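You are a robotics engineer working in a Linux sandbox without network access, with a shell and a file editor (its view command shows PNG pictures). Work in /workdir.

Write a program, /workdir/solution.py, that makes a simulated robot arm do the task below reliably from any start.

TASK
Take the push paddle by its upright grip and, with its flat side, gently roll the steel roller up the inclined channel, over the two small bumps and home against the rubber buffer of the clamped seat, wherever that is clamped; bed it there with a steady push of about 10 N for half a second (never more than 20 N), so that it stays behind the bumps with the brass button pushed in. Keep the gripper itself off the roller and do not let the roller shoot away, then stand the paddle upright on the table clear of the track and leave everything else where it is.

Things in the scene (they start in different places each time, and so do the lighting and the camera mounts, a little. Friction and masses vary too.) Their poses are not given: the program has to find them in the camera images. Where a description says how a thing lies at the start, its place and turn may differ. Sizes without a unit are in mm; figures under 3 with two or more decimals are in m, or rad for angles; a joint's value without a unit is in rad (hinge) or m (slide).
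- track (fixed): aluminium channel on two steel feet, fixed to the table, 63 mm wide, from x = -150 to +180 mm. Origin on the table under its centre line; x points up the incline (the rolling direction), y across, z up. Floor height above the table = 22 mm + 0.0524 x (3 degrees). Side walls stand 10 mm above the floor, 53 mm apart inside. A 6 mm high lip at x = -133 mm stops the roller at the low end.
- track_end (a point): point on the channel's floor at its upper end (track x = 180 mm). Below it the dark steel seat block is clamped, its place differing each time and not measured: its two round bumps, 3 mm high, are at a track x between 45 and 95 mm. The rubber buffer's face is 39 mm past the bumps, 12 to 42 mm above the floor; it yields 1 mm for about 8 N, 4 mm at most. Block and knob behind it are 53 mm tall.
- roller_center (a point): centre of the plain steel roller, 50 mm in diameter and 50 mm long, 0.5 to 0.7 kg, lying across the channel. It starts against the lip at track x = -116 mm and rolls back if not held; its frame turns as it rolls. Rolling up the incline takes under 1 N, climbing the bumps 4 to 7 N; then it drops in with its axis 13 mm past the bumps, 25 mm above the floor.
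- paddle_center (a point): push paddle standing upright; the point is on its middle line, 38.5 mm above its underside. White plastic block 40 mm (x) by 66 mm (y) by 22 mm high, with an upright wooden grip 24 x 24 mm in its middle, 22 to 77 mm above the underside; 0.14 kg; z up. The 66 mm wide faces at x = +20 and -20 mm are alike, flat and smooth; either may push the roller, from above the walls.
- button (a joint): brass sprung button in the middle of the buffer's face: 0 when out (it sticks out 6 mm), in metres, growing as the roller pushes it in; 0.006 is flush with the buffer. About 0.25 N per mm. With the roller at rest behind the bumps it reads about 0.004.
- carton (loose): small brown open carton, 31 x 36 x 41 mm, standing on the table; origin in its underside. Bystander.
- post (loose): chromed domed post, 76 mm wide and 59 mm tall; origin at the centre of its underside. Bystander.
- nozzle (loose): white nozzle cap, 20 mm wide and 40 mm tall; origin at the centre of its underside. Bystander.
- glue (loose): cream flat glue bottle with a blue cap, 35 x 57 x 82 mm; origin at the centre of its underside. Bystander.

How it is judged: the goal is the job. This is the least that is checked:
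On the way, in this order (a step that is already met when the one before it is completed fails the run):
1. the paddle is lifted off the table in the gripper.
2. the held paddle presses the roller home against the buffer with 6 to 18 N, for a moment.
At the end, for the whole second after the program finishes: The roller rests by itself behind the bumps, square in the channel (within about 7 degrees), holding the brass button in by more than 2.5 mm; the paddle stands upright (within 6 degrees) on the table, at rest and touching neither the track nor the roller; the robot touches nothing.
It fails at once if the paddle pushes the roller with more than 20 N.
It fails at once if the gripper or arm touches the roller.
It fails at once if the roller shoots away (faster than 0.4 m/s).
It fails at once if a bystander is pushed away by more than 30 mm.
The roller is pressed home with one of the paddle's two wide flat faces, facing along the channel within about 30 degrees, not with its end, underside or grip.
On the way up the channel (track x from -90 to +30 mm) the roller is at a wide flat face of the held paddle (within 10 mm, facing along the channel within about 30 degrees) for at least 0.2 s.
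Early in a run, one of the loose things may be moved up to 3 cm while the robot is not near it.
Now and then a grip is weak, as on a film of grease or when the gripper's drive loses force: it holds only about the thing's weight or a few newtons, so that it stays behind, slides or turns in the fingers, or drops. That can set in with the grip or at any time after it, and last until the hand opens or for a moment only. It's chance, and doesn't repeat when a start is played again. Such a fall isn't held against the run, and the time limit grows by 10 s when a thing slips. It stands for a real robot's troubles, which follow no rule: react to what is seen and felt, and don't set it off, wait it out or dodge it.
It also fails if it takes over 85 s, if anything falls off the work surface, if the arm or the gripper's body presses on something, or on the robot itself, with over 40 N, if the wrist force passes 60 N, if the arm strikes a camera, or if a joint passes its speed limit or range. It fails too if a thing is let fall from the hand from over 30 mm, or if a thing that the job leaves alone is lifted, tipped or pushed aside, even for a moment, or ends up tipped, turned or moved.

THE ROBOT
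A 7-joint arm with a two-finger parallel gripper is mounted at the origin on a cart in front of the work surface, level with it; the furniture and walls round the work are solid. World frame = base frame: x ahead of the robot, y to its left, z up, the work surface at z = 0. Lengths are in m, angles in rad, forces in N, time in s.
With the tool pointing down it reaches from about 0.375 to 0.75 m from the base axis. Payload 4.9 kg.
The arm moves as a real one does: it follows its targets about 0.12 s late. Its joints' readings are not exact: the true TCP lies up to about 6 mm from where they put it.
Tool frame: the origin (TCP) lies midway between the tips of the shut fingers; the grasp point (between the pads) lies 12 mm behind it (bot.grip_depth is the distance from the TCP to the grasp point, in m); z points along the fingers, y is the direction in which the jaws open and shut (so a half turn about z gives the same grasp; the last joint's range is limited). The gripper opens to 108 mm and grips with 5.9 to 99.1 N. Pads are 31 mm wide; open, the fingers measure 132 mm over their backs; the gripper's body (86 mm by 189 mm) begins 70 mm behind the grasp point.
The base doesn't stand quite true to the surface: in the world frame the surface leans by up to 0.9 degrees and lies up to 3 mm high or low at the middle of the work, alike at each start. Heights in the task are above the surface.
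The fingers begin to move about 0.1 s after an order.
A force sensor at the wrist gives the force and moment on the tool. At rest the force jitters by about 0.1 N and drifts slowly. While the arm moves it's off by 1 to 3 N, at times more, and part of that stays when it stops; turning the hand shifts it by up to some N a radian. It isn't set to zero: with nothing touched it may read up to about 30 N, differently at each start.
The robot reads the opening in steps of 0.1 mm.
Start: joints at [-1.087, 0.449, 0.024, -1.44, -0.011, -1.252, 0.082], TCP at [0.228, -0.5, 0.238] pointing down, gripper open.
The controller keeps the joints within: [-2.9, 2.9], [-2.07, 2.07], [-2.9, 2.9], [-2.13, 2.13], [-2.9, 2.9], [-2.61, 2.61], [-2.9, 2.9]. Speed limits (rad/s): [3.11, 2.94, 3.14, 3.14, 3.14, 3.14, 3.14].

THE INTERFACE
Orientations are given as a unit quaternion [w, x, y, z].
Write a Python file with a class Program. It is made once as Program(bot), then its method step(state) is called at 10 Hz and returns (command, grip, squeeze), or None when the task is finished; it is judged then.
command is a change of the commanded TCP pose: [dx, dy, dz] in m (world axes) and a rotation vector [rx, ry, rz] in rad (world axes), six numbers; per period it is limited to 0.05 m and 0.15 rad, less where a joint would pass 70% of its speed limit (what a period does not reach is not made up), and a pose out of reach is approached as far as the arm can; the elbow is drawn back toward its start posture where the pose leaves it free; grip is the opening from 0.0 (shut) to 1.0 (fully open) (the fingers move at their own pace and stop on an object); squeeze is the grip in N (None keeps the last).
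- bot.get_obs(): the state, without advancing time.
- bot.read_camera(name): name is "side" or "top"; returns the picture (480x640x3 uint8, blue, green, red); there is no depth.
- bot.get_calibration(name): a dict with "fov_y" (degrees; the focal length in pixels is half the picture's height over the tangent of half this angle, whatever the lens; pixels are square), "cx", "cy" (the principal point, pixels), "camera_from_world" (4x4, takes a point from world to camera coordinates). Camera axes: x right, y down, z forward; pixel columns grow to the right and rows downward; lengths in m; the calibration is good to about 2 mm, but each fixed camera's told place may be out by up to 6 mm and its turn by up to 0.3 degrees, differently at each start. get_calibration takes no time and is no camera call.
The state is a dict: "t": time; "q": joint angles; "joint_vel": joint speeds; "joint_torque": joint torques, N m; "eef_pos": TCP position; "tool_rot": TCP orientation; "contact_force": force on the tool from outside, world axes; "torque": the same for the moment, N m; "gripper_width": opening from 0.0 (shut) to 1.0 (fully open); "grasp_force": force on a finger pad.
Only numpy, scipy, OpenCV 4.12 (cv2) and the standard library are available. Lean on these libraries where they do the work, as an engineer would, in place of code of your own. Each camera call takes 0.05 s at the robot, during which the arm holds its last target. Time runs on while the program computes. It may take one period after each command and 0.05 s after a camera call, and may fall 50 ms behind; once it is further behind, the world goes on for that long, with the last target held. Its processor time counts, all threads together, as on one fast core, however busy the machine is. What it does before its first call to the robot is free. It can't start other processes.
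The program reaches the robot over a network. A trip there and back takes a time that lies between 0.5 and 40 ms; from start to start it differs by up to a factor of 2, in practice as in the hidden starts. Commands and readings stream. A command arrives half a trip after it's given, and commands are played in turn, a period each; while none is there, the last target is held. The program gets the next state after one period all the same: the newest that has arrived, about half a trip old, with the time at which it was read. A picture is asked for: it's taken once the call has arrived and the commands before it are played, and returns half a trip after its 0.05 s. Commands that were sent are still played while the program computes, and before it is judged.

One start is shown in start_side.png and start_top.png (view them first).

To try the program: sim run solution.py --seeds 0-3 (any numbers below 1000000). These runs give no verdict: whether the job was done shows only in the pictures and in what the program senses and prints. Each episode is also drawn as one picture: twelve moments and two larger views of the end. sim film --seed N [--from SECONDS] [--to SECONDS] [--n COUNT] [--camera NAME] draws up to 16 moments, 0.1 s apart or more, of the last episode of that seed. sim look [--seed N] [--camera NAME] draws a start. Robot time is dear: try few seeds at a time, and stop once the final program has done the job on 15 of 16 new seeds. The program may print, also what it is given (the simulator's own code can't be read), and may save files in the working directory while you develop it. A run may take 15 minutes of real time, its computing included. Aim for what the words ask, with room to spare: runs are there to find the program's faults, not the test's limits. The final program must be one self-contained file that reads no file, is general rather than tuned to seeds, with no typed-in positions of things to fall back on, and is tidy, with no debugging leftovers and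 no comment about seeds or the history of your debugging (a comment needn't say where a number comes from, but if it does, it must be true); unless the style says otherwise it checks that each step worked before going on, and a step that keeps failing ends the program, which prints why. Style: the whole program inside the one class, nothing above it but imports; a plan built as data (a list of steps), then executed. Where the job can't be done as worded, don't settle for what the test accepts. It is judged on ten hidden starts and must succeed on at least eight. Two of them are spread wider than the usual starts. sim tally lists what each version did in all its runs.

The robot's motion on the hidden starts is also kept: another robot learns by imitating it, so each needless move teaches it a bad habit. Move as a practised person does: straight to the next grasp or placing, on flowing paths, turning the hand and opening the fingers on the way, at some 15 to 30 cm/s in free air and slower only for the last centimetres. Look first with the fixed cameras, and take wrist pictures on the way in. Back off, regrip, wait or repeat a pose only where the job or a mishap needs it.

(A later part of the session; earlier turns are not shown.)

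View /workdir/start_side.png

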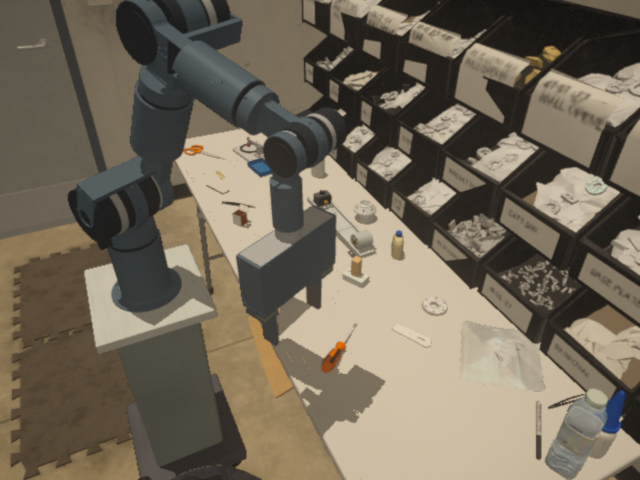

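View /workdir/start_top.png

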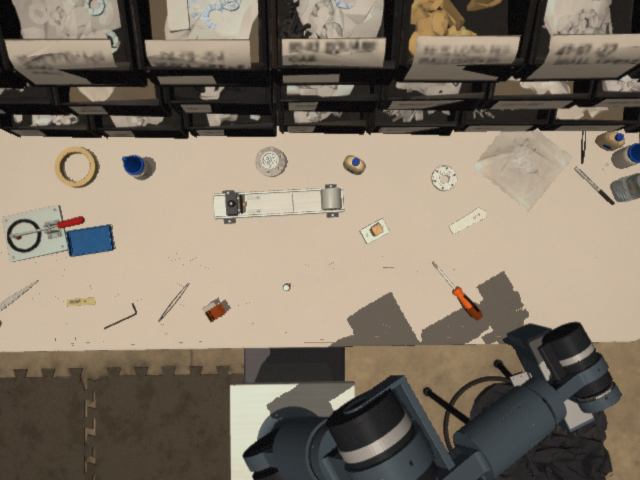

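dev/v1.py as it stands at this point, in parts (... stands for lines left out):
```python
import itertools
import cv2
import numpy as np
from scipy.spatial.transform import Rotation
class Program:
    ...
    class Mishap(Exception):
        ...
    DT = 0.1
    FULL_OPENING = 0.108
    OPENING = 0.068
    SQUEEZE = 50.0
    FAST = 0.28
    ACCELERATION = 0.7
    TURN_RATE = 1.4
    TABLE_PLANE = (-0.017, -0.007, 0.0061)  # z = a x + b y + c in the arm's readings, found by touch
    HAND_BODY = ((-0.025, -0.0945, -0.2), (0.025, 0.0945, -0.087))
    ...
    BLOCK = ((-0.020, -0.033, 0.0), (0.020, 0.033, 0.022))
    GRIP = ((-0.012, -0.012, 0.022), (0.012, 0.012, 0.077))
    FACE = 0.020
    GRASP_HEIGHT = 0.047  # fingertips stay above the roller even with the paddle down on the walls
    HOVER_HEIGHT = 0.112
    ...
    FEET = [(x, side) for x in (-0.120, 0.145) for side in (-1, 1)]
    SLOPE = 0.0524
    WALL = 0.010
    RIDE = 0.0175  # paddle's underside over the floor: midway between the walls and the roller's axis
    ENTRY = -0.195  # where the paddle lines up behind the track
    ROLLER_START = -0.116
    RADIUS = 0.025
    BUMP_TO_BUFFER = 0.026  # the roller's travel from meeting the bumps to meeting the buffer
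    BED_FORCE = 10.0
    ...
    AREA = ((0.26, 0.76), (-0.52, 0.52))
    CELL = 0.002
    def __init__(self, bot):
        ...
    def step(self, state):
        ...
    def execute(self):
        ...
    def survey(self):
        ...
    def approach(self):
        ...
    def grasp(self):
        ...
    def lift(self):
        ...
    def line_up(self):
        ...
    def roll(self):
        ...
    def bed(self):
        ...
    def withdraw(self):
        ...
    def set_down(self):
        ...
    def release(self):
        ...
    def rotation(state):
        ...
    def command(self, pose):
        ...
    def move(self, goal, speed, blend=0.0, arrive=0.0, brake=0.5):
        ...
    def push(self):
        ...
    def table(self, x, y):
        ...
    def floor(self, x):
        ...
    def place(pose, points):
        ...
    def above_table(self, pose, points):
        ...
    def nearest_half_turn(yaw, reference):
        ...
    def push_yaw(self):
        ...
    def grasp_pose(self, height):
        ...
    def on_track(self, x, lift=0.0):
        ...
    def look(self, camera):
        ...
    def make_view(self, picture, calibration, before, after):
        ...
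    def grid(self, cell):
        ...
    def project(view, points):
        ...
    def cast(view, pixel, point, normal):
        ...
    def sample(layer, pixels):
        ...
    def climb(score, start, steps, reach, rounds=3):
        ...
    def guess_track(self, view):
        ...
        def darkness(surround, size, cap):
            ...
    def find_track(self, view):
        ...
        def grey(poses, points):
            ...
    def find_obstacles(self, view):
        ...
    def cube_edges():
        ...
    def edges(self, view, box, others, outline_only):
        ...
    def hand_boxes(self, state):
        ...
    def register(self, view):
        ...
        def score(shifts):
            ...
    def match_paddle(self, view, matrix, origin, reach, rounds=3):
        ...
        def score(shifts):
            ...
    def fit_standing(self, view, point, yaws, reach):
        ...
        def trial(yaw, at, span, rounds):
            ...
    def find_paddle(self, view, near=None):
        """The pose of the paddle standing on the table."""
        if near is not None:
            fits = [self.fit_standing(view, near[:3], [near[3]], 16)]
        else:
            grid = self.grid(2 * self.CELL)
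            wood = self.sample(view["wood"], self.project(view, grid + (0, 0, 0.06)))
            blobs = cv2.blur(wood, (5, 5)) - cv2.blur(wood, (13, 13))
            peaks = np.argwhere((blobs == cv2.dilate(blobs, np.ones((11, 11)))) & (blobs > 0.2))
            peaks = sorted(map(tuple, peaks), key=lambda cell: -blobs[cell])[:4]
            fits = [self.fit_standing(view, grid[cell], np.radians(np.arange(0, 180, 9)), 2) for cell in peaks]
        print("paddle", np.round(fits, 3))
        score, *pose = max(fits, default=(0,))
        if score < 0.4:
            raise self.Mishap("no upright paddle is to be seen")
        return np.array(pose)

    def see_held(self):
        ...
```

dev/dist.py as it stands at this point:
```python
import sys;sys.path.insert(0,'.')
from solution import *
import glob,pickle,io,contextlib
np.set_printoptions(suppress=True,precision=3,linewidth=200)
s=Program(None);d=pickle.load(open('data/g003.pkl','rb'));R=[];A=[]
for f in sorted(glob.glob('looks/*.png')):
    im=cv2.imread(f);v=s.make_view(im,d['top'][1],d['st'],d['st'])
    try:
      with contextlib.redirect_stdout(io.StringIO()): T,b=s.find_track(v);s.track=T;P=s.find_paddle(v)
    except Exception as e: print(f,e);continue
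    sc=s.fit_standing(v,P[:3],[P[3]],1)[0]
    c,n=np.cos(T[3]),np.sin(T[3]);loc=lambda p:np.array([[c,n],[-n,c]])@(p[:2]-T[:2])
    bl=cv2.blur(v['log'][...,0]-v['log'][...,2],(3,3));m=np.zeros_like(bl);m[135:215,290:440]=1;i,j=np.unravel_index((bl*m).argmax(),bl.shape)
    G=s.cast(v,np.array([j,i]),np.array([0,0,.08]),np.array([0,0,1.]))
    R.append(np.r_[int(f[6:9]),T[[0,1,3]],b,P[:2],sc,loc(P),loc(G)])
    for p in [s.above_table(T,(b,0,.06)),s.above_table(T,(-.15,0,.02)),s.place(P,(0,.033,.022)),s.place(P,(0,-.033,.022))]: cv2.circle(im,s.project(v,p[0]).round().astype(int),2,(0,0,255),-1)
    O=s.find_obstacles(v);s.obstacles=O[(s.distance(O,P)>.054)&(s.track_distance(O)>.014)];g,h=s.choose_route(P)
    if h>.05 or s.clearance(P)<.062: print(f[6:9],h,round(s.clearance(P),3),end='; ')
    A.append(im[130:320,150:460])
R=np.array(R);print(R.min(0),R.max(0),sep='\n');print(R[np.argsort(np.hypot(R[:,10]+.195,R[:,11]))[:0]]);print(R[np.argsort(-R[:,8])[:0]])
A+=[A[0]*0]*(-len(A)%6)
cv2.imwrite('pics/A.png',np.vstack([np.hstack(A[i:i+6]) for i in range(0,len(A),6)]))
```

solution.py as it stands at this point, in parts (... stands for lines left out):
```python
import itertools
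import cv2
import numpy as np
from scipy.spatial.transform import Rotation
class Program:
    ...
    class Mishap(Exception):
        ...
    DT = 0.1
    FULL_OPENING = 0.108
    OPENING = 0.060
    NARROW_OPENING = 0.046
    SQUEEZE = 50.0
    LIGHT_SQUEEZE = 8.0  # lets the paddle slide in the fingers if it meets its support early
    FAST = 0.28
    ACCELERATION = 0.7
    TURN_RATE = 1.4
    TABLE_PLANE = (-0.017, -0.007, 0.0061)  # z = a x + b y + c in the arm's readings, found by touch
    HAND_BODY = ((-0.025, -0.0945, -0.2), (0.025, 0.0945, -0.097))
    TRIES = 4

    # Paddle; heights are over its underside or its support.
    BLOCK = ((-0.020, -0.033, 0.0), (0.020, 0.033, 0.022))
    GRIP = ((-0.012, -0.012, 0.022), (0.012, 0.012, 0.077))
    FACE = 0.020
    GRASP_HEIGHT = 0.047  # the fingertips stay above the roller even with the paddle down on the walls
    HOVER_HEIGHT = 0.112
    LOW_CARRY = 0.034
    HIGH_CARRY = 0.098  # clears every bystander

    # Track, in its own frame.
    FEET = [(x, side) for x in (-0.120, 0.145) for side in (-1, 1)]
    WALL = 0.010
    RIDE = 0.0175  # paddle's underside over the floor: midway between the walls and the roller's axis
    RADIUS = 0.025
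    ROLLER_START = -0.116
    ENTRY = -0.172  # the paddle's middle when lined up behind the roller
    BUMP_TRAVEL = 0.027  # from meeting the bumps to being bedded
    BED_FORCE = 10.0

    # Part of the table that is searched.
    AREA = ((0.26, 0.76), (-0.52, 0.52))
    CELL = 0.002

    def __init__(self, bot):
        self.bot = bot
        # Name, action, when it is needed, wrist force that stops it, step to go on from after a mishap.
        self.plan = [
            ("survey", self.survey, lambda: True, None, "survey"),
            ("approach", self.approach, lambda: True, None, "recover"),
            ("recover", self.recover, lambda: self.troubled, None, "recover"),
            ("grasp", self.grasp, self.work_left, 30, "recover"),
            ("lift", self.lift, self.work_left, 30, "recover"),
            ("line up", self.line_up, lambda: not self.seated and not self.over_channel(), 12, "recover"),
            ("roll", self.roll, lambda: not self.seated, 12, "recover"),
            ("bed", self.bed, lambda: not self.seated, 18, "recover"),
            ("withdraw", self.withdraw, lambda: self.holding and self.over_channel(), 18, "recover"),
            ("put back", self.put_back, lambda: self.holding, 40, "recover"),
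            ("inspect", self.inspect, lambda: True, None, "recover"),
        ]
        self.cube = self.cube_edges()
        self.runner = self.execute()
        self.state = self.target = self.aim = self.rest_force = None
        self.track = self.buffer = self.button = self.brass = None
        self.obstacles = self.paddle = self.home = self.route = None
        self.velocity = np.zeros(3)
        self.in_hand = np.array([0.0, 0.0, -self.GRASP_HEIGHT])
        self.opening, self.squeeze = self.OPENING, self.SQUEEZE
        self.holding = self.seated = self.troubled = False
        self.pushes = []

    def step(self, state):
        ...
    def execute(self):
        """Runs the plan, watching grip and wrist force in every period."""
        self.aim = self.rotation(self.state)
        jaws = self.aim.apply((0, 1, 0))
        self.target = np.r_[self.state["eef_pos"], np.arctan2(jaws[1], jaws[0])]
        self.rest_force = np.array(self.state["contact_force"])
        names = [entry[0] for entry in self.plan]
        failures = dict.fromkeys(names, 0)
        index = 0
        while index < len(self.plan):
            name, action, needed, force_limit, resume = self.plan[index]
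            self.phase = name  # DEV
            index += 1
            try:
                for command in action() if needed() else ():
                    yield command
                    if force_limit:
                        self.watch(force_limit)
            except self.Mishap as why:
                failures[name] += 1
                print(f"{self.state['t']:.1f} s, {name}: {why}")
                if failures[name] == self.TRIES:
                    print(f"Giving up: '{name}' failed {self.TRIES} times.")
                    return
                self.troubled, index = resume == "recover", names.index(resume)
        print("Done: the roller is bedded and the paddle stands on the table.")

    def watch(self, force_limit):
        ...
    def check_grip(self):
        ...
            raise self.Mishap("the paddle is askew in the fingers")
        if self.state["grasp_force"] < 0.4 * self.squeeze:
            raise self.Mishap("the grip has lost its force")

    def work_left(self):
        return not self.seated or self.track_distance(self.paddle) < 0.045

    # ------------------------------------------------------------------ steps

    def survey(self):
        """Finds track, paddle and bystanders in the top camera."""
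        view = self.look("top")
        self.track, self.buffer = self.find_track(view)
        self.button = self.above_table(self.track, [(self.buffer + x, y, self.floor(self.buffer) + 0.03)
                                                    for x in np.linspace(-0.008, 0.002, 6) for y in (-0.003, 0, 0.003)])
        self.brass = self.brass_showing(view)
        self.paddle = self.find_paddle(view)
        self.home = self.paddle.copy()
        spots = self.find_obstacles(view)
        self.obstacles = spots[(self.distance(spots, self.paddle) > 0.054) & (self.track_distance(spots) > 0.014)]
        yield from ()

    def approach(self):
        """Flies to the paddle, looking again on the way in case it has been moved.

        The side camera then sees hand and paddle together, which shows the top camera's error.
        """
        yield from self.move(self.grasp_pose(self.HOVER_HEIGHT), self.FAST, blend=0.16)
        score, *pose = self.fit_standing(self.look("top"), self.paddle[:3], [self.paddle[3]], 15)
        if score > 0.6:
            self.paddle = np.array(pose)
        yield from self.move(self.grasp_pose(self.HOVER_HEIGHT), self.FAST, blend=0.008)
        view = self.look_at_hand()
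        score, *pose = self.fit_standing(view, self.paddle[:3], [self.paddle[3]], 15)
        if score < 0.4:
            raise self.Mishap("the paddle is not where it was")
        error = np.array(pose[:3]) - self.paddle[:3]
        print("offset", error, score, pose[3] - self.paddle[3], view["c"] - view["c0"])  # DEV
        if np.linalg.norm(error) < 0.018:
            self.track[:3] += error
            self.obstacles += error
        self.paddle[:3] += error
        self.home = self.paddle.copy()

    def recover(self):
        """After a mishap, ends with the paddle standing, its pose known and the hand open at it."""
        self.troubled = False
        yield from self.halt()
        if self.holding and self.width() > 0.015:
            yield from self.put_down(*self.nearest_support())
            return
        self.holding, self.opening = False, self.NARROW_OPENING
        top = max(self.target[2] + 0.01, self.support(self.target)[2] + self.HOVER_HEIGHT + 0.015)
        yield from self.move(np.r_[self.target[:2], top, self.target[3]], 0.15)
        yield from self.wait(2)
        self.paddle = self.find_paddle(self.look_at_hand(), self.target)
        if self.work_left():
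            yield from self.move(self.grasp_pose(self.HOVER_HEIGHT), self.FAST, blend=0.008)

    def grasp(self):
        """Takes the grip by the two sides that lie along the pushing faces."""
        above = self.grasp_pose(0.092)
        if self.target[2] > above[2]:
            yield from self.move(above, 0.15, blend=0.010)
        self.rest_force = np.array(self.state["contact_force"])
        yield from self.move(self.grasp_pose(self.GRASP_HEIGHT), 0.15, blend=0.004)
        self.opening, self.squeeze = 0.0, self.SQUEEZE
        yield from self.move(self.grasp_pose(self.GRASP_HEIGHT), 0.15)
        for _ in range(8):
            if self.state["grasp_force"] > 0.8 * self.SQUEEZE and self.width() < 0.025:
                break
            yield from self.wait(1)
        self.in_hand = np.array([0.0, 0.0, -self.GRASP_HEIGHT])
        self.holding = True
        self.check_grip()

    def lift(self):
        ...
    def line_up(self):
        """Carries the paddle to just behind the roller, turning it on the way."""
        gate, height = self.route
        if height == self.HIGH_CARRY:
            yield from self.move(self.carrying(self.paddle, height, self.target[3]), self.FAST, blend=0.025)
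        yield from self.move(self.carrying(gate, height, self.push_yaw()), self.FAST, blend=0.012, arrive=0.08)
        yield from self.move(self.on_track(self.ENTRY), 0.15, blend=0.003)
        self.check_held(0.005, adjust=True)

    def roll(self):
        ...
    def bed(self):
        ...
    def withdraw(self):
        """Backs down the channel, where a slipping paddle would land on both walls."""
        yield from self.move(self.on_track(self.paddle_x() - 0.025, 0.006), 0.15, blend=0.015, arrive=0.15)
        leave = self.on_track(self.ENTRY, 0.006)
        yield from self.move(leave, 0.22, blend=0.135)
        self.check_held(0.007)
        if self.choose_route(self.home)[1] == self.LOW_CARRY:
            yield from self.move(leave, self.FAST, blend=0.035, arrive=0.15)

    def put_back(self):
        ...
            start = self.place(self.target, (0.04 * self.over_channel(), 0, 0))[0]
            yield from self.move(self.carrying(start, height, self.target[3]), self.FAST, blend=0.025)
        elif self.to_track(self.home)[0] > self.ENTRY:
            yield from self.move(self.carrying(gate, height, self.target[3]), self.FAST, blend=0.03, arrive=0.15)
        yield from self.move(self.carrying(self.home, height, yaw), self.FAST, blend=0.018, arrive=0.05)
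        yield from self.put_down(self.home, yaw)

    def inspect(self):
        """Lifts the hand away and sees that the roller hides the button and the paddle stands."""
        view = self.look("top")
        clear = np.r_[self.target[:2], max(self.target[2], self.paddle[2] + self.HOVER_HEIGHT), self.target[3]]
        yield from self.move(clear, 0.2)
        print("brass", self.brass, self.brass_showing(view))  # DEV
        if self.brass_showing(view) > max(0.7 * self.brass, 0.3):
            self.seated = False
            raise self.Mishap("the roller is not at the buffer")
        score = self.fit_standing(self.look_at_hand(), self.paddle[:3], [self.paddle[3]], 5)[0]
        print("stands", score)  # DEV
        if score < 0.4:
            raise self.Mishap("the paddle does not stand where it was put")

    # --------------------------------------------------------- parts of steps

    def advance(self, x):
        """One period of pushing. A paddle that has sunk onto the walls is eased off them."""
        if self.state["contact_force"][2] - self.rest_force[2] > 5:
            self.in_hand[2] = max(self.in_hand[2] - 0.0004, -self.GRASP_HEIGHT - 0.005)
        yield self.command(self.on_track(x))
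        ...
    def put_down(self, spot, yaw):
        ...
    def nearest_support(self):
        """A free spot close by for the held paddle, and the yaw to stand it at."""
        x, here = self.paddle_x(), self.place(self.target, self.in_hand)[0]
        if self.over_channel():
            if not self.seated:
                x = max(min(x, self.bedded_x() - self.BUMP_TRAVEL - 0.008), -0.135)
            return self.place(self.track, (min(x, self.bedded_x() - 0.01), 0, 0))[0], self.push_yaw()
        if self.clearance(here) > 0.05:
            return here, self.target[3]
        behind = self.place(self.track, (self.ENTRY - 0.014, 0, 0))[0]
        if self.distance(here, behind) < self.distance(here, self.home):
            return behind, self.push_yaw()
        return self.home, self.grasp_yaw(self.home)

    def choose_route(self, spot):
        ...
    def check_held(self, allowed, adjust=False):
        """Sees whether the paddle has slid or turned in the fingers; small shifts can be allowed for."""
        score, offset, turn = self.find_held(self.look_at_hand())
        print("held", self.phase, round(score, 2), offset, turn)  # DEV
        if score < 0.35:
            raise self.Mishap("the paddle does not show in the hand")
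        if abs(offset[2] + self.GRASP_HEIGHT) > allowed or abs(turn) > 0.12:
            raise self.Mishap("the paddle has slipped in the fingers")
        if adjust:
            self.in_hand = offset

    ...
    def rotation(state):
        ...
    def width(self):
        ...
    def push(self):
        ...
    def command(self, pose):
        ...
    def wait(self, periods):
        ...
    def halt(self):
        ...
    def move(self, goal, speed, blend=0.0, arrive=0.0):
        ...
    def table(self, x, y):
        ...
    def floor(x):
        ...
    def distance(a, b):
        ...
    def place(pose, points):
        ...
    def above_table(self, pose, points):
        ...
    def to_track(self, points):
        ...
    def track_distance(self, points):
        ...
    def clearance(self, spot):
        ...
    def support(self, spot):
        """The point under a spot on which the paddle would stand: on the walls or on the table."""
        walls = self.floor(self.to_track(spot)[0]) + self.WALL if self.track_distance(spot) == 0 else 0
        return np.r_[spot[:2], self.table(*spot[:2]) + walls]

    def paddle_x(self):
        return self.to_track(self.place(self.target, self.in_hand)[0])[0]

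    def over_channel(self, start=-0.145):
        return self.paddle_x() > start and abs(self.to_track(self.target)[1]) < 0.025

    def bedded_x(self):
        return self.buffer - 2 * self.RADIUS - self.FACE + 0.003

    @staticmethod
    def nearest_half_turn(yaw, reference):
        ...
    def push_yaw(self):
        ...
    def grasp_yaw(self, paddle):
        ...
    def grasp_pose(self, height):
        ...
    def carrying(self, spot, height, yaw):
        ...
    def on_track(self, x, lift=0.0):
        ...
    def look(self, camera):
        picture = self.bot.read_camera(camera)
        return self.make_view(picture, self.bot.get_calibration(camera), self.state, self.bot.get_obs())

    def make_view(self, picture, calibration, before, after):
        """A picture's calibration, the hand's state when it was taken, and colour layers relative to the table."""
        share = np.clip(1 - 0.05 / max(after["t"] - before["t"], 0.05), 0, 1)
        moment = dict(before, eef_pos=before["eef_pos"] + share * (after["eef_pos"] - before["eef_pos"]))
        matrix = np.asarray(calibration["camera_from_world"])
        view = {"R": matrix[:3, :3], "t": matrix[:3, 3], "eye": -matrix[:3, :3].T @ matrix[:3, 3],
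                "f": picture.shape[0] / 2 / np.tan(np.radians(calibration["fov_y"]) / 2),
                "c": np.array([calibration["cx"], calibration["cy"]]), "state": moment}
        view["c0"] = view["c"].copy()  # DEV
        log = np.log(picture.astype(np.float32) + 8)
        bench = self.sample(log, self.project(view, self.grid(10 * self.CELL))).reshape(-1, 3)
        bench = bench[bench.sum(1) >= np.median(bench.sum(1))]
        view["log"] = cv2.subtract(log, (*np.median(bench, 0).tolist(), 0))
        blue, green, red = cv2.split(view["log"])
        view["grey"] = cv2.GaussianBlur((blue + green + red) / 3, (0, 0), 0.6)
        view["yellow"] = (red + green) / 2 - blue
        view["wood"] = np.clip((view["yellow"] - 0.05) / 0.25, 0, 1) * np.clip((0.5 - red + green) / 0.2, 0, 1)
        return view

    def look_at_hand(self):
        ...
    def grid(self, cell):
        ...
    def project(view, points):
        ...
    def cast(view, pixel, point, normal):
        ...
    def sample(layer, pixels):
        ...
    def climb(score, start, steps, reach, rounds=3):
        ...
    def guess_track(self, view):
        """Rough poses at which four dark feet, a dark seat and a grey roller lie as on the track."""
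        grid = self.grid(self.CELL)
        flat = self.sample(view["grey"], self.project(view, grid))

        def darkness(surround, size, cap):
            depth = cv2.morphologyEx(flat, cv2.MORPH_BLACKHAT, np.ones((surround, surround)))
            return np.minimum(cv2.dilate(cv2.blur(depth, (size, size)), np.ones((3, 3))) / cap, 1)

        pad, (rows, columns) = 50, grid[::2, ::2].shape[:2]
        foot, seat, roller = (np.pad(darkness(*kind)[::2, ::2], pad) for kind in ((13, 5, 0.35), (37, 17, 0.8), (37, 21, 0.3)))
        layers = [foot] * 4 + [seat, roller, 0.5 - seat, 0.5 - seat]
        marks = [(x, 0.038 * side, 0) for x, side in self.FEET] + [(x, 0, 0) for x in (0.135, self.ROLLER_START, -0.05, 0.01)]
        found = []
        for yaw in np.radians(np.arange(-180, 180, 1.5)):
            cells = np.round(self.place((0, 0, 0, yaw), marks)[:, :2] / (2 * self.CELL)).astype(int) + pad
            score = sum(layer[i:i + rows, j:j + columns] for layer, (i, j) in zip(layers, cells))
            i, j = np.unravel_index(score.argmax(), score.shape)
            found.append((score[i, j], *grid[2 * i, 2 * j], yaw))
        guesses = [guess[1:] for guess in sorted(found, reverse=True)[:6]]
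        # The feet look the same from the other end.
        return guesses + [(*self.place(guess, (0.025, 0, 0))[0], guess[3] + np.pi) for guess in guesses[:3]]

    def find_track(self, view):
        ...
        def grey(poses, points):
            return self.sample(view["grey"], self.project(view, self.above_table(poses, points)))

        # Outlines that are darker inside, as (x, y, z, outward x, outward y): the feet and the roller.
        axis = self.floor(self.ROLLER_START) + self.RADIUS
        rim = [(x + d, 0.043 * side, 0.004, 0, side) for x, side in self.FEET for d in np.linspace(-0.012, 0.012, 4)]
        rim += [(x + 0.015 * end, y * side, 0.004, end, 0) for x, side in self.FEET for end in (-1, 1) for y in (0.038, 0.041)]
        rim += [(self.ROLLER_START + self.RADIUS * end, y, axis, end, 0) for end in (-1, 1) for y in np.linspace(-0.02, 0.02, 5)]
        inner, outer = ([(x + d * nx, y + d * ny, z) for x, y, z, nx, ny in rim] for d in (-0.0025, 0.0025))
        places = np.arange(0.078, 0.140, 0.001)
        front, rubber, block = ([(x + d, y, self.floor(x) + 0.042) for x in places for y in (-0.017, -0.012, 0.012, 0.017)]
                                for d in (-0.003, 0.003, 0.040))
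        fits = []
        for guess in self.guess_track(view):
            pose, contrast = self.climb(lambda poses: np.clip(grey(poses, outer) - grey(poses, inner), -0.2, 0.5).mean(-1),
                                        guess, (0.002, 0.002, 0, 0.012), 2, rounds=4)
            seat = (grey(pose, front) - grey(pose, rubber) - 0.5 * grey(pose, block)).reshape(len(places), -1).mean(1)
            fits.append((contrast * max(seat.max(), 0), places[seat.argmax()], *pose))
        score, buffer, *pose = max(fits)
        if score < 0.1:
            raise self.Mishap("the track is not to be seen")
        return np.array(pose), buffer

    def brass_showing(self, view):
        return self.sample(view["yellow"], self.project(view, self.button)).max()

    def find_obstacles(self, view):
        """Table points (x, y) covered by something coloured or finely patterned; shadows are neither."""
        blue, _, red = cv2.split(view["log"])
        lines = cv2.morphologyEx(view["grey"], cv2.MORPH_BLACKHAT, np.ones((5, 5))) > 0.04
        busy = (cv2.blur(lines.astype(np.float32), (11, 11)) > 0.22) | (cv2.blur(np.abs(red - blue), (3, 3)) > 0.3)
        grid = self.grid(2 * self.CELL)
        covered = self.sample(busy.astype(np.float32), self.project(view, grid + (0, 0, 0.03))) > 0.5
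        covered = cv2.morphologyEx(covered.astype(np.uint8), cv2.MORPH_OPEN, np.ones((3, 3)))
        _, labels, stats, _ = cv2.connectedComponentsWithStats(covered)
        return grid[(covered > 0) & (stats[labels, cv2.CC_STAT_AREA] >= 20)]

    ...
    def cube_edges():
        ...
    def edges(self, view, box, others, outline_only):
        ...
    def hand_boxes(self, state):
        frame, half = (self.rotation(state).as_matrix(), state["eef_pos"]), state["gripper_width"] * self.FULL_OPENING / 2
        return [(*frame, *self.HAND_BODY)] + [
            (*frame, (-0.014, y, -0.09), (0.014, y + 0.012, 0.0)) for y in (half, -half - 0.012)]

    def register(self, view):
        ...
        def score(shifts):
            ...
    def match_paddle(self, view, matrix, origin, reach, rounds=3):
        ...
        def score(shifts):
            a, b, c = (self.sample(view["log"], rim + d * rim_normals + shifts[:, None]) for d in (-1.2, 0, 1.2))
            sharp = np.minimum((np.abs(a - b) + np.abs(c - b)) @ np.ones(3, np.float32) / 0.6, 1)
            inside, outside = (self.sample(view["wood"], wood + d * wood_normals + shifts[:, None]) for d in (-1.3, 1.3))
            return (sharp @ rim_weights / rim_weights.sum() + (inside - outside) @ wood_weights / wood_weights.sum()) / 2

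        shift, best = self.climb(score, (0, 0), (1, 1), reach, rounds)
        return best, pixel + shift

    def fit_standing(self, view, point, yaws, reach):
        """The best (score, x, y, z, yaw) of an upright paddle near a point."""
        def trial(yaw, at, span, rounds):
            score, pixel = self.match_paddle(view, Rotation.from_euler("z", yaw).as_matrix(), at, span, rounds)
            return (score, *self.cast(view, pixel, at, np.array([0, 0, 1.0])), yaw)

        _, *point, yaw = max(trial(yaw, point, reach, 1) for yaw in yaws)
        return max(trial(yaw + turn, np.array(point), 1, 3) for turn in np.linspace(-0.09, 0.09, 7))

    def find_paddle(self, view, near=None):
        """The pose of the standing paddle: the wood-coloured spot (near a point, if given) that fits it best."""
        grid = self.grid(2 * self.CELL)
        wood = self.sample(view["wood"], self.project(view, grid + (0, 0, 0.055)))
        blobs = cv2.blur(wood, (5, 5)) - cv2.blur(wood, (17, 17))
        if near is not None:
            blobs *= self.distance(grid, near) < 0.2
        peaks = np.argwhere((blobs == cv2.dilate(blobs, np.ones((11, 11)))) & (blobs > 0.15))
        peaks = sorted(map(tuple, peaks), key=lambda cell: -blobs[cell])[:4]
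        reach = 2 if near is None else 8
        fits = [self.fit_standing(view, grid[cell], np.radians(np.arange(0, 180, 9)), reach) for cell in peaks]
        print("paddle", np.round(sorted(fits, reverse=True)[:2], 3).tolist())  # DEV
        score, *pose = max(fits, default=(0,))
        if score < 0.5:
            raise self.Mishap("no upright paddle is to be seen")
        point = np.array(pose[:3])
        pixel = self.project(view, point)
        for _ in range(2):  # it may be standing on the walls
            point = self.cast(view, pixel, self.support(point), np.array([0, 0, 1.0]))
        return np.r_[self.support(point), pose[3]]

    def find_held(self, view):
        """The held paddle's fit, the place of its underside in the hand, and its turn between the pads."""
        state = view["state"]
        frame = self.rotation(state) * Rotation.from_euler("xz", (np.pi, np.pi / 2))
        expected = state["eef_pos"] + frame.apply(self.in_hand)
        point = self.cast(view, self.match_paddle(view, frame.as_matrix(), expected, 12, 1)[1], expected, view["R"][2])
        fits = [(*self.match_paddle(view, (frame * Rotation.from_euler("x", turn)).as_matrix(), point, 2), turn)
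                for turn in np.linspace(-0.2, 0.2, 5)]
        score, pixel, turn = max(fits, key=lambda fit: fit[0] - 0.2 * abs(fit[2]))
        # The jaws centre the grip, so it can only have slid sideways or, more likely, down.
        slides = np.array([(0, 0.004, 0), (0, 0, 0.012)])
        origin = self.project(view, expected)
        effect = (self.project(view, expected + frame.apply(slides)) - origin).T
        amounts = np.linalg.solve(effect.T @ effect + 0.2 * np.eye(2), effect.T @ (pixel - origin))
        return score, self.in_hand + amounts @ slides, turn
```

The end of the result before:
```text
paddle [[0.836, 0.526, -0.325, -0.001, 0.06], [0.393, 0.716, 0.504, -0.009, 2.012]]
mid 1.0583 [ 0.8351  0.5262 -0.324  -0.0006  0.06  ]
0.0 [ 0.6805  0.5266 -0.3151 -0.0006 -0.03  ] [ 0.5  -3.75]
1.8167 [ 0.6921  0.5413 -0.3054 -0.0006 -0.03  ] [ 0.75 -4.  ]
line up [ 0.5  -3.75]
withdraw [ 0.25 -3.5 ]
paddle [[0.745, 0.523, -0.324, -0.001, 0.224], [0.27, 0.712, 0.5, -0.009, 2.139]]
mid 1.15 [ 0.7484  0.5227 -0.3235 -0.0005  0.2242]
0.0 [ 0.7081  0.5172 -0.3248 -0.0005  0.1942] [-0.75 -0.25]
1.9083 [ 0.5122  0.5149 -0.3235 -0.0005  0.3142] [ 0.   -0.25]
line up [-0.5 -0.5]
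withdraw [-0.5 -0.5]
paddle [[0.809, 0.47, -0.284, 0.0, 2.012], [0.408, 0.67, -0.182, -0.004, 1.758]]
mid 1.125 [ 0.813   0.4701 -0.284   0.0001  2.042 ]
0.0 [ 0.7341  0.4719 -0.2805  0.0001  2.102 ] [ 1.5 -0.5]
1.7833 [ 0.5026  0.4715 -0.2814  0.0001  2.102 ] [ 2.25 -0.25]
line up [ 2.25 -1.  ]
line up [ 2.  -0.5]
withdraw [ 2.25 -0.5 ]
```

```bash
cd /workdir; cat > dev/p6.py <<'E'
import sys;sys.path.insert(0,'.')
from solution import *
import pickle,glob,io,contextlib
np.set_printoptions(suppress=True,precision=1,linewidth=220)
s=Program(None);A=[]
def tie(top,side,mode):
    grid=s.grid(.002)[:230,:330];out=[]
    for v in(top,side):
        px=s.project(v,grid);g=s.sample(v['grey'],px)
        ok=cv2.erode((g>-.85).astype('u1'),np.ones((9,9))).astype('f4')
        g=cv2.GaussianBlur(g,(0,0),1.2 if v is top else .7)
        d=g-cv2.GaussianBlur(g,(0,0),4)
        out.append(np.clip(d,-mode,mode)*ok)
    m=12;r=cv2.matchTemplate(out[1],out[0][m:-m,m:-m],cv2.TM_CCOEFF_NORMED)
    r=cv2.resize(r,None,fx=4,fy=4,interpolation=cv2.INTER_CUBIC);i=np.array(np.unravel_index(r.argmax(),r.shape))
    return ((i+.5)/4-.5-m)*2,r.max(),out,r
for f in sorted(glob.glob('data/g*.pkl')):
    d=pickle.load(open(f,'rb'));top,side=(s.make_view(*d[n],d['st'],d['st']) for n in('top','side'));s.register(side)
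    with contextlib.redirect_stdout(io.StringIO()): s.track=s.find_track(top)[0];P=s.find_paddle(top)
    r=s.fit_standing(side,P[:3],[P[3]],8)
    print(f[-7:-4],side['c']-side['c0'],'paddle',(np.array(r[1:3])-P[:2])*1e3,'%.2f'%r[0],*[('%s %.2f'%tie(top,side,m)[:2]) for m in(.01,.03,.1)])
    o=tie(top,side,.03);A.append(np.hstack([np.clip(x[::-1,::-1]/.03*120+128,0,255) for x in o[2]]+[cv2.resize(o[3],(230,230))/o[1]*128+127]))
cv2.imwrite('pics/A.png',np.hstack([np.vstack(A[:6]),np.vstack(A[6:])]).clip(0,255).astype('u1'))
E
python3 dev/p6.py
```

View /workdir/pics/A.png

```text
000 [-0.8 -0.2] paddle [-4.4 -3.1] 0.71 [-1.2  1.8] 0.27 [-1.8  1.2] 0.24 [-2.8 -0.2] 0.19
001 [2.2 0. ] paddle [-2.  -8.6] 0.66 [ 4.2 -5.2] 0.27 [ 4.2 -6.8] 0.25 [ 4.2 -8.8] 0.20
002 [ 0.5 -3.8] paddle [-8.2 -2. ] 0.66 [-5.2  3.2] 0.33 [-5.2  2.8] 0.32 [-6.8  1.2] 0.26
003 [ 1.5 -0.5] paddle [-3.2  2.6] 0.73 [1.8 9.2] 0.21 [1.2 9.2] 0.20 [0.8 8.2] 0.16
004 [0.  0.5] paddle [ 4.9 -3.5] 0.76 [7.2 0.8] 0.31 [8.8 1.2] 0.28 [9.2 2.8] 0.24
005 [-1.2 -2. ] paddle [ 1.9 -2.2] 0.72 [ 4.2 -0.8] 0.33 [ 3.2 -1.2] 0.30 [ 1.8 -2.8] 0.25
006 [ 1.2 -4. ] paddle [-5.5 -3.6] 0.81 [-3.2  1.2] 0.23 [-3.2  0.8] 0.17 [-10.8 -12.8] 0.13
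007 [-1.8 -2. ] paddle [-6.4 -3. ] 0.67 [-3.8 -2.8] 0.28 [-3.8 -2.8] 0.26 [-4.8 -5.2] 0.22
008 [2.2 0.8] paddle [-2.2 -1. ] 0.75 [1.2 1.8] 0.32 [1.2 1.8] 0.27 [0.8 1.2] 0.21
009 [-2.5 -1. ] paddle [-7.9 -3.8] 0.72 [-6.2 -0.8] 0.27 [-6.2 -0.8] 0.24 [-6.2 -0.8] 0.20
010 [-1.8 -4. ] paddle [-3.  -7.4] 0.49 [ 0.2 -3.2] 0.27 [-1.2 -5.2] 0.27 [-2.2 -6.8] 0.23
011 [ 1.  -3.8] paddle [0. 0.] 0.00 [5.8 1.8] 0.29 [5.8 1.2] 0.28 [5.2 1.2] 0.24
```

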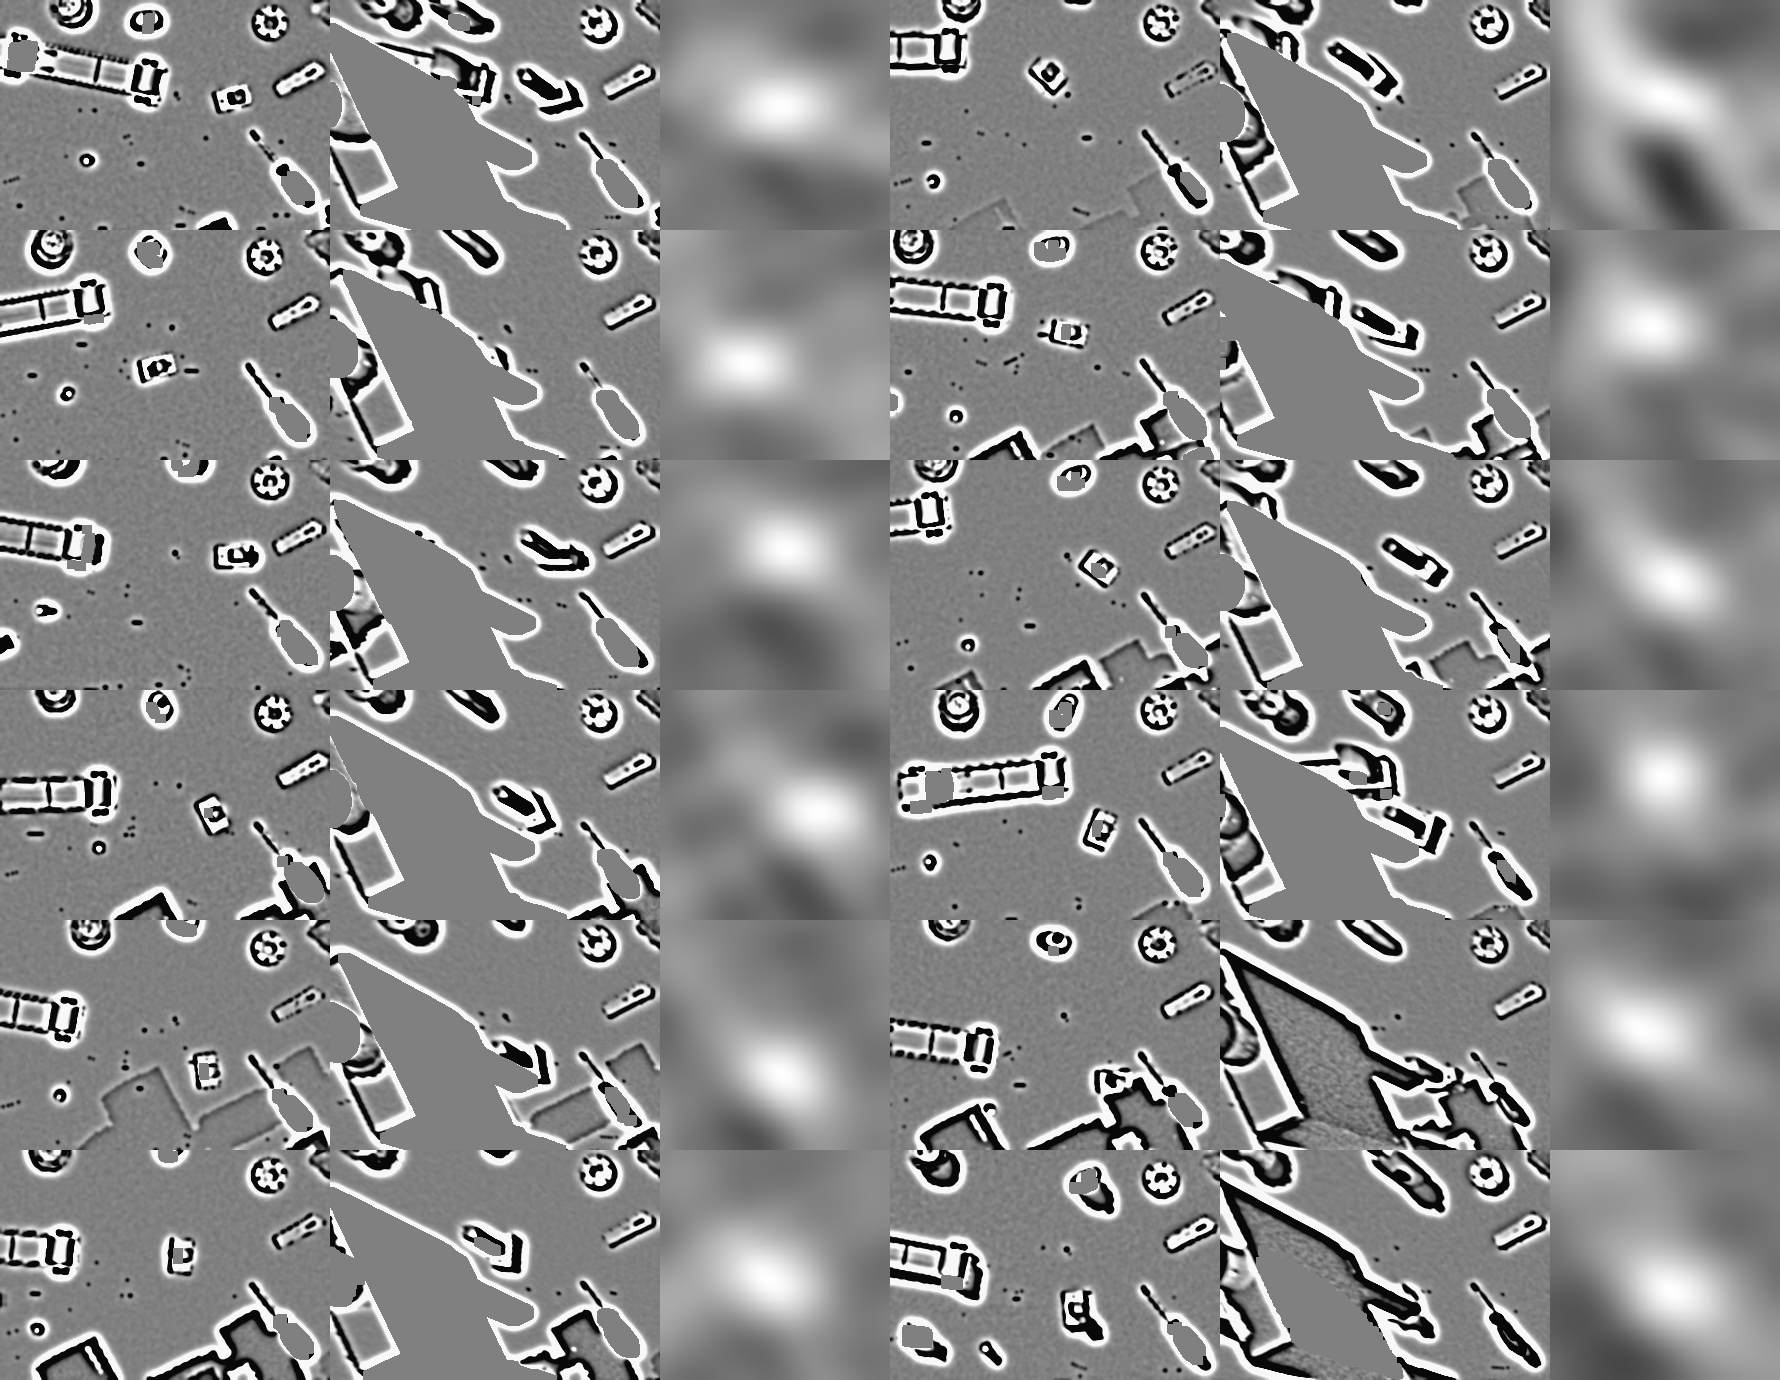

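```bash
cd /workdir; cat > dev/ed.py <<'E'
class Ed:
    def __init__(s): s.t=open('/workdir/solution.py').read()
    def r(s,a,b):
        assert s.t.count(a)==1,(s.t.count(a),a);s.t=s.t.replace(a,b)
    def span(s,a,b,new):
        i=s.t.index(a);j=s.t.index(b,i+1) if b else len(s.t);s.t=s.t[:i]+new+s.t[j:]
    def save(s): open('/workdir/solution.py','w').write(s.t)
E
python3 - <<'E'
import sys;sys.path.insert(0,'dev')
from ed import Ed
e=Ed()
e.r('''            ("approach", self.approach, lambda: True, None, "recover"),
            ("recover", self.recover, lambda: self.troubled, None, "recover"),
''','''            ("recover", self.recover, lambda: self.mishaps > 0, None, "recover"),
            ("approach", self.approach, lambda: self.work_left() and not self.at_paddle(), 30, "recover"),
''')
e.r("self.holding = self.seated = self.troubled = False\n","self.top_error = np.zeros(3)\n        self.holding = self.seated = False\n        self.mishaps = 0  # since the paddle was last seen well held\n")
e.r('''                self.troubled, index = resume == "recover", names.index(resume)''','''                self.mishaps += resume == "recover"
                index = names.index(resume)''')
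e.r("    # ------------------------------------------------------------------ steps",'''    def at_paddle(self):
        return self.target[2] < self.paddle[2] + self.GRIP[1][2]

    # ------------------------------------------------------------------ steps''')
e.span('    def survey(','    def grasp(','''    def survey(self):
        """Finds track, paddle and bystanders in the top camera, after tying it to the arm by the side camera."""
        self.top_error = np.zeros(3)
        view = self.look("top")
        self.top_error = self.tie(view, self.look_at_hand())
        print("tie", self.top_error)  # DEV
        self.displace(view, self.top_error)
        self.track, self.buffer = self.find_track(view)
        self.button = self.find_button(view)
        self.paddle = self.find_paddle(view)
        spots = self.find_obstacles(view)
        self.obstacles = spots[(self.distance(spots, self.paddle) > 0.054) & (self.track_distance(spots) > 0.014)]
        yield from ()

    def recover(self):
        """After a mishap, ends with the paddle standing, its pose known and the hand open."""
        if np.linalg.norm(self.state["contact_force"] - self.rest_force) > 8:
            yield self.command(np.r_[self.state["eef_pos"], self.target[3]])
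            yield from self.wait(1)
        if self.holding and self.width() > 0.015:
            yield from self.put_down(*self.nearest_support())
            # Mid-channel the fingers stay round the grip, or the roller would shove the paddle away.
            if self.mishaps == 1 or (self.over_channel() and not self.seated):
                return
        self.holding, self.opening = False, self.NARROW_OPENING
        if self.width() > 0.015:
            yield from self.wait(2)
        last_seen = self.target.copy()
        height = max(self.target[2], self.table(*self.target[:2]) + 0.16)
        yield from self.move(np.r_[self.target[:2], height, self.target[3]], 0.2, blend=0.02)
        bearing = np.arctan2(self.target[1], self.target[0]) - 0.5
        yield from self.move(np.r_[0.48 * np.cos(bearing), 0.48 * np.sin(bearing), height, self.target[3]], self.FAST)
        self.paddle = self.find_paddle(self.look("top"), last_seen)

    def approach(self):
        """Flies to the paddle and takes a last look at it from above it, in case it has been moved."""
        yield from self.move(self.grasp_pose(self.HOVER_HEIGHT), self.FAST, blend=0.008)
        score, *pose = self.fit_standing(self.look_at_hand(), self.paddle[:3], [self.paddle[3]], 15, fine_turn=0)
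        print("hover", np.array(pose[:2]) - self.paddle[:2], round(score, 2))  # DEV
        if score < 0.45:
            raise self.Mishap("the paddle is not where it was")
        self.paddle = np.array(pose)

''')
e.r('''        above = self.grasp_pose(0.092)
        if self.target[2] > above[2]:
            yield from self.move(above, 0.15, blend=0.010)
''','''        if self.home is None:
            self.home = self.paddle.copy()
        if not self.at_paddle():
            yield from self.move(self.grasp_pose(0.092), 0.15, blend=0.010, arrive=0.05)
''')
e.r("0.15, blend=0.004)\n        self.opening","0.15, blend=0.010)\n        self.opening")
e.r('''        self.holding = True
        self.check_grip()''','''        self.holding = self.width() < 0.027
        self.check_grip()''')
e.r("self.check_held(0.005, adjust=True)","self.check_held(0.006, adjust=True)")
e.r('''            self.in_hand = offset
''','''            slid = offset[2] + self.GRASP_HEIGHT
            self.in_hand = offset - (0, 0, np.clip(slid, -0.002, 0.002))  # a smaller slide is below the camera's grain
''')
e.r('''        if adjust:
''','''        self.mishaps = 0
        if adjust:
''')
e.r("if score < 0.35:","if score < 0.4:")
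e.span('''        leave = self.on_track(self.ENTRY, 0.006)''','''    def inspect''','''        yield from self.move(self.on_track(self.ENTRY, 0.006), 0.22, blend=0.135)
        self.check_held(0.007)

    def put_back(self):
        """Stands the paddle where it was found, turning it back only if room there is tight."""
        gate, height = self.choose_route(self.home)
        yaw = self.target[3] if self.clearance(self.home) > 0.062 else self.grasp_yaw(self.home)
        if height == self.LOW_CARRY and self.over_channel():
            yield from self.move(self.on_track(self.ENTRY, 0.006), 0.22, blend=0.035, arrive=0.15)
            if self.to_track(self.home)[0] > self.ENTRY:
                yield from self.move(self.carrying(gate, height, self.target[3]), 0.22, blend=0.03, arrive=0.15)
        else:
            height, ahead = self.HIGH_CARRY, self.target[:3] + 0.3 * self.velocity
            yield from self.move(self.carrying(ahead, height, self.target[3]), self.FAST, blend=0.02, arrive=0.1)
        yield from self.move(self.carrying(self.home, height, yaw), self.FAST, blend=0.018, arrive=0.05)
        yield from self.put_down(self.home, yaw)

''')
e.span('    def inspect','    # --------------------------------------------------------- parts','''    def inspect(self):
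        """Lifts the hand away and sees that the button is pushed in and the paddle stands."""
        button = self.find_button(self.look("top"))
        clear = np.r_[self.target[:2], max(self.target[2], self.paddle[2] + self.HOVER_HEIGHT), self.target[3]]
        yield from self.move(clear, 0.2)
        print("button", self.button, button)  # DEV
        if None not in (button, self.button) and button - self.button < 0.003:
            self.seated = False
            raise self.Mishap("the button is not pushed in")
        if self.distance(self.target, self.paddle) < 0.02:
            score = self.fit_standing(self.look_at_hand(), self.paddle[:3], [self.paddle[3]], 5, fine_turn=0)[0]
            print("stands", score)  # DEV
            if score < 0.45:
                raise self.Mishap("the paddle does not stand where it was put")

''')
e.r('''        x, here = self.paddle_x(), self.place(self.target, self.in_hand)[0]
        if self.over_channel():
            if not self.seated:
                x = max(min(x, self.bedded_x() - self.BUMP_TRAVEL - 0.008), -0.135)
            return self.place(self.track, (min(x, self.bedded_x() - 0.01), 0, 0))[0], self.push_yaw()
''','''        braking = self.velocity * np.linalg.norm(self.velocity) / (2 * self.ACCELERATION)
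        here = self.place(self.target, self.in_hand)[0] + braking
        if self.over_channel():
            x = np.clip(self.to_track(here)[0], -0.132, self.bedded_x() - self.BUMP_TRAVEL - 0.008)
            return self.place(self.track, (x, 0, 0))[0], self.push_yaw()
''')
e.span('    def halt','    def move','')
e.r('''    def over_channel(self, start=-0.145):
        return self.paddle_x() > start and''','''    def over_channel(self):
        return self.paddle_x() > -0.145 and''')
e.r("self.button = self.brass = None","self.button = None")
e.r("- self.FACE + 0.003","- self.FACE + 0.004")
e.r("BUMP_TRAVEL = 0.027","BUMP_TRAVEL = 0.029")
e.r('''        return self.make_view(picture, self.bot.get_calibration(camera), self.state, self.bot.get_obs())
''','''        view = self.make_view(picture, self.bot.get_calibration(camera), self.state, self.bot.get_obs())
        if camera == "top":
            self.displace(view, self.top_error)
        else:
            view["block_share"] = 0.2  # from the side the white block is often lost in the hand's shadow
        return view

    @staticmethod
    def displace(view, shift):
        view["eye"], view["t"] = view["eye"] + shift, view["t"] - view["R"] @ shift
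''')
e.r('''"state": moment}''','''"state": moment, "block_share": 0.5}''')
e.r('''            return (sharp @ rim_weights / rim_weights.sum() + (inside - outside) @ wood_weights / wood_weights.sum()) / 2''','''            return (view["block_share"] * np.average(sharp, 1, rim_weights)
                    + (1 - view["block_share"]) * np.average(inside - outside, 1, wood_weights))''')
e.r("for d in (-1.3, 1.3))","for d in (-1.1, 1.1))")
e.r("GRIP = ((-0.012, -0.012, 0.022), (0.012, 0.012, 0.077))","GRIP = ((-0.011, -0.011, 0.022), (0.011, 0.011, 0.076))  # as it looks, with its rounded edges")
e.r("(0.025, 0.0945, -0.097)","(0.025, 0.0945, -0.099)");e.r("y + 0.012, 0.0))","y + 0.012, -0.002))")
e.r("def fit_standing(self, view, point, yaws, reach):","def fit_standing(self, view, point, yaws, reach, fine_turn=3):")
e.r("np.array(point), 1, 3) for turn in np.linspace(-0.09, 0.09, 7))","np.array(point), 1, 3) for turn in 0.03 * np.arange(-fine_turn, fine_turn + 1))")
e.r("grid + (0, 0, 0.055)","grid + (0, 0, 0.06)");e.r("        reach = 2 if near is None else 8\n","");e.r("180, 9)), reach)","180, 9)), 3)")
e.r("fit[0] - 0.2 * abs","fit[0] - 0.4 * abs")
e.span('    def brass_showing','    def find_obstacles','''    def find_button(self, view):
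        """The track x of the brass seen at the buffer, or None. Pushed in, the button shows behind the rubber."""
        places = self.buffer + np.arange(-0.012, 0.024, 0.001)
        points = [(x, y, self.floor(x) + 0.03) for x in places for y in np.linspace(-0.008, 0.008, 7)]
        yellow = self.sample(view["yellow"], self.project(view, self.above_table(self.track, points)))
        brass = np.maximum(yellow - np.median(yellow) - 0.15, 0).reshape(len(places), -1).max(1)
        return np.average(places, weights=brass) if brass.max() > 0.05 else None

    def tie(self, top, side):
        """How far the top camera misplaces things, from marks, flat things and shadows that both cameras see."""
        grid, margin = self.grid(self.CELL)[:230, :330] + (0, 0, 0.002), 12
        maps = []
        for view, blur in ((top, 1.2), (side, 0.7)):
            flat = cv2.GaussianBlur(self.sample(view["grey"], self.project(view, grid)), (0, 0), blur)
            maps.append(np.clip(flat - cv2.GaussianBlur(flat, (0, 0), 4), -0.01, 0.01))
        match = cv2.matchTemplate(maps[1], maps[0][margin:-margin, margin:-margin], cv2.TM_CCOEFF_NORMED)
        match = cv2.resize(match, None, fx=4, fy=4, interpolation=cv2.INTER_CUBIC)
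        shift = ((np.array(np.unravel_index(match.argmax(), match.shape)) + 0.5) / 4 - 0.5 - margin) * self.CELL
        self.dbg = match.max()  # DEV
        return np.r_[shift, 0] if match.max() > 0.1 and np.abs(shift).max() < 0.02 else np.zeros(3)

''')
e.r('''        layers = [foot] * 4 + [seat, roller, 0.5 - seat, 0.5 - seat]''','''        layers = [foot] * 4 + [cv2.dilate(seat, np.ones((7, 7))), roller, -seat, -seat]''')
e.r("guess, (0.002, 0.002, 0, 0.012), 2, rounds=4)","guess, (0.003, 0.003, 0, 0.012), 3, rounds=4)")
e.save()
E
cat > dev/off.py <<'E'
import sys;sys.path.insert(0,'.')
from solution import *
import glob,pickle,time
np.set_printoptions(suppress=True,precision=4,linewidth=200)
s=Program(None)
for f in sorted(glob.glob('data/g*.pkl')):
    d=pickle.load(open(f,'rb'));t=time.time();v,w=(s.make_view(*d[n],d['st'],d['st']) for n in('top','side'));s.register(w);e=s.tie(v,w);s.track,s.buffer=s.find_track(v);print(e*1e3,s.dbg,s.track,round(s.buffer,3),round(s.find_button(v)-s.buffer,4),end=' ');s.find_paddle(v)
print(time.time()-t)
E
python3 dev/off.py; sed -i 's/A.append(im\[/print("%.3f"%(s.find_button(v) if setattr(s,"buffer",b) else s.find_button(v)-b),end=" ");A.append(im[/' dev/dist.py; python3 dev/dist.py
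```

```text
[-1.25  3.25  0.  ] 0.23819855 [ 0.5786 -0.0357 -0.0034  1.3727] 0.109 -0.0007 paddle [[0.799, 0.523, -0.324, -0.001, 0.254], [0.4, 0.671, -0.137, -0.004, 0.254]]
[ 4.25 -4.75  0.  ] 0.2136706 [ 0.5532  0.0738 -0.0039  1.7496] 0.108 -0.0001 paddle [[0.828, 0.446, -0.177, -0.0, 0.254], [0.324, 0.732, 0.529, -0.01, 1.818]]
[-5.25  3.25  0.  ] 0.24948367 [ 0.5633  0.0988 -0.0041  1.4054] 0.094 0.0012 paddle [[0.89, 0.526, -0.325, -0.001, 0.03], [0.404, 0.703, -0.227, -0.004, 1.384]]
[ 0.75 11.25  0.  ] 0.1821985 [ 0.5076  0.0595 -0.003   1.6052] 0.116 0.0019 paddle [[0.88, 0.47, -0.284, 0.0, 2.012], [0.398, 0.669, -0.183, -0.004, 1.788]]
[7.25 1.25 0.  ] 0.23749697 [ 0.5401  0.1253 -0.0039  1.3964] 0.122 0.0022 paddle [[0.856, 0.418, -0.273, 0.001, 1.728], [0.505, 0.717, -0.211, -0.005, 0.127]]
[4.75 0.75 0.  ] 0.2296908 [ 0.5248  0.1334 -0.0038  1.4803] 0.081 0.0022 paddle [[0.866, 0.507, -0.223, -0.001, 1.481], [0.466, 0.709, -0.2, -0.004, 1.19]]
[-3.25  2.25  0.  ] 0.20171176 [ 0.6189  0.1378 -0.0053  1.5544] 0.097 0.0023 paddle [[0.764, 0.571, -0.177, -0.002, 2.386], [0.439, 0.737, -0.223, -0.005, 0.224]]
[-3.25 -1.25  0.  ] 0.23343068 [ 0.5808  0.0518 -0.0042  1.4624] 0.12 0.0008 paddle [[0.838, 0.512, -0.219, -0.001, 2.955], [0.456, 0.675, -0.172, -0.004, 0.411]]
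[1.25 2.75 0.  ] 0.27115214 [ 0.5961  0.1736 -0.0051  1.6837] 0.085 0.0012 paddle [[0.864, 0.502, -0.279, -0.0, 2.483], [0.425, 0.671, -0.212, -0.004, 0.628]]
[-7.25  0.75  0.  ] 0.22991881 [ 0.536  -0.0635 -0.0025  1.6755] 0.083 -0.0007 paddle [[0.879, 0.441, -0.28, 0.001, 1.227], [0.488, 0.666, -0.205, -0.004, 1.13]]
[ 0.25 -2.75  0.  ] 0.26977912 [ 0.4755  0.0754 -0.0026  1.4301] 0.101 0.0003 paddle [[0.79, 0.397, -0.309, 0.002, 0.0], [0.444, 0.359, 0.176, -0.001, 2.603]]
[5.75 2.25 0.  ] 0.280126 [ 0.5113  0.1268 -0.0034  1.3807] 0.126 0.0018 paddle [[0.85, 0.403, -0.229, 0.001, 1.638], [0.361, 0.65, -0.237, -0.003, 0.568]]
0.2054126262664795
0.000 0.001 102 0.034 0.056; 0.001 103 0.098 0.073; -0.000 -0.000 105 0.098 0.055; -0.001 -0.000 0.000 0.001 0.001 110 0.098 0.14; 0.002 111 0.034 0.054; -0.000 0.001 -0.001 -0.000 115 0.034 0.055; 0.000 116 0.098 0.115; 0.001 -0.000 0.001 0.001 120 0.098 0.127; 0.000 0.000 0.000 123 0.098 0.054; -0.001 124 0.098 0.107; 0.002 0.000 0.000 127 0.098 0.057; 0.000 -0.001 129 0.034 0.054; 0.001 -0.001 0.001 0.001 0.000 -0.000 0.000 -0.002 0.000 138 0.034 0.055; 0.000 139 0.034 0.055; 0.001 0.000 141 0.098 0.127; 0.003 142 0.098 0.157; -0.000 0.001 -0.001 -0.001 146 0.098 0.054; -0.002 0.001 0.000 -0.000 0.002 0.000 152 0.034 0.061; 0.001 153 0.034 0.062; 0.000 154 0.034 0.055; 0.002 0.001 -0.000 157 0.098 0.117; 0.002 -0.001 159 0.034 0.054; 0.000 0.000 161 0.034 0.054; 0.002 162 0.098 0.074; 0.001 0.000 164 0.034 0.055; -0.001 -0.000 0.001 0.001 -0.001 0.001 [100.      0.4    -0.103   1.358   0.082   0.318  -0.355   0.638  -0.465  -0.164  -0.406  -0.317]
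[169.      0.627   0.203   1.765   0.13    0.605  -0.166   0.923  -0.101   0.275  -0.035   0.013]
[]
[]
```

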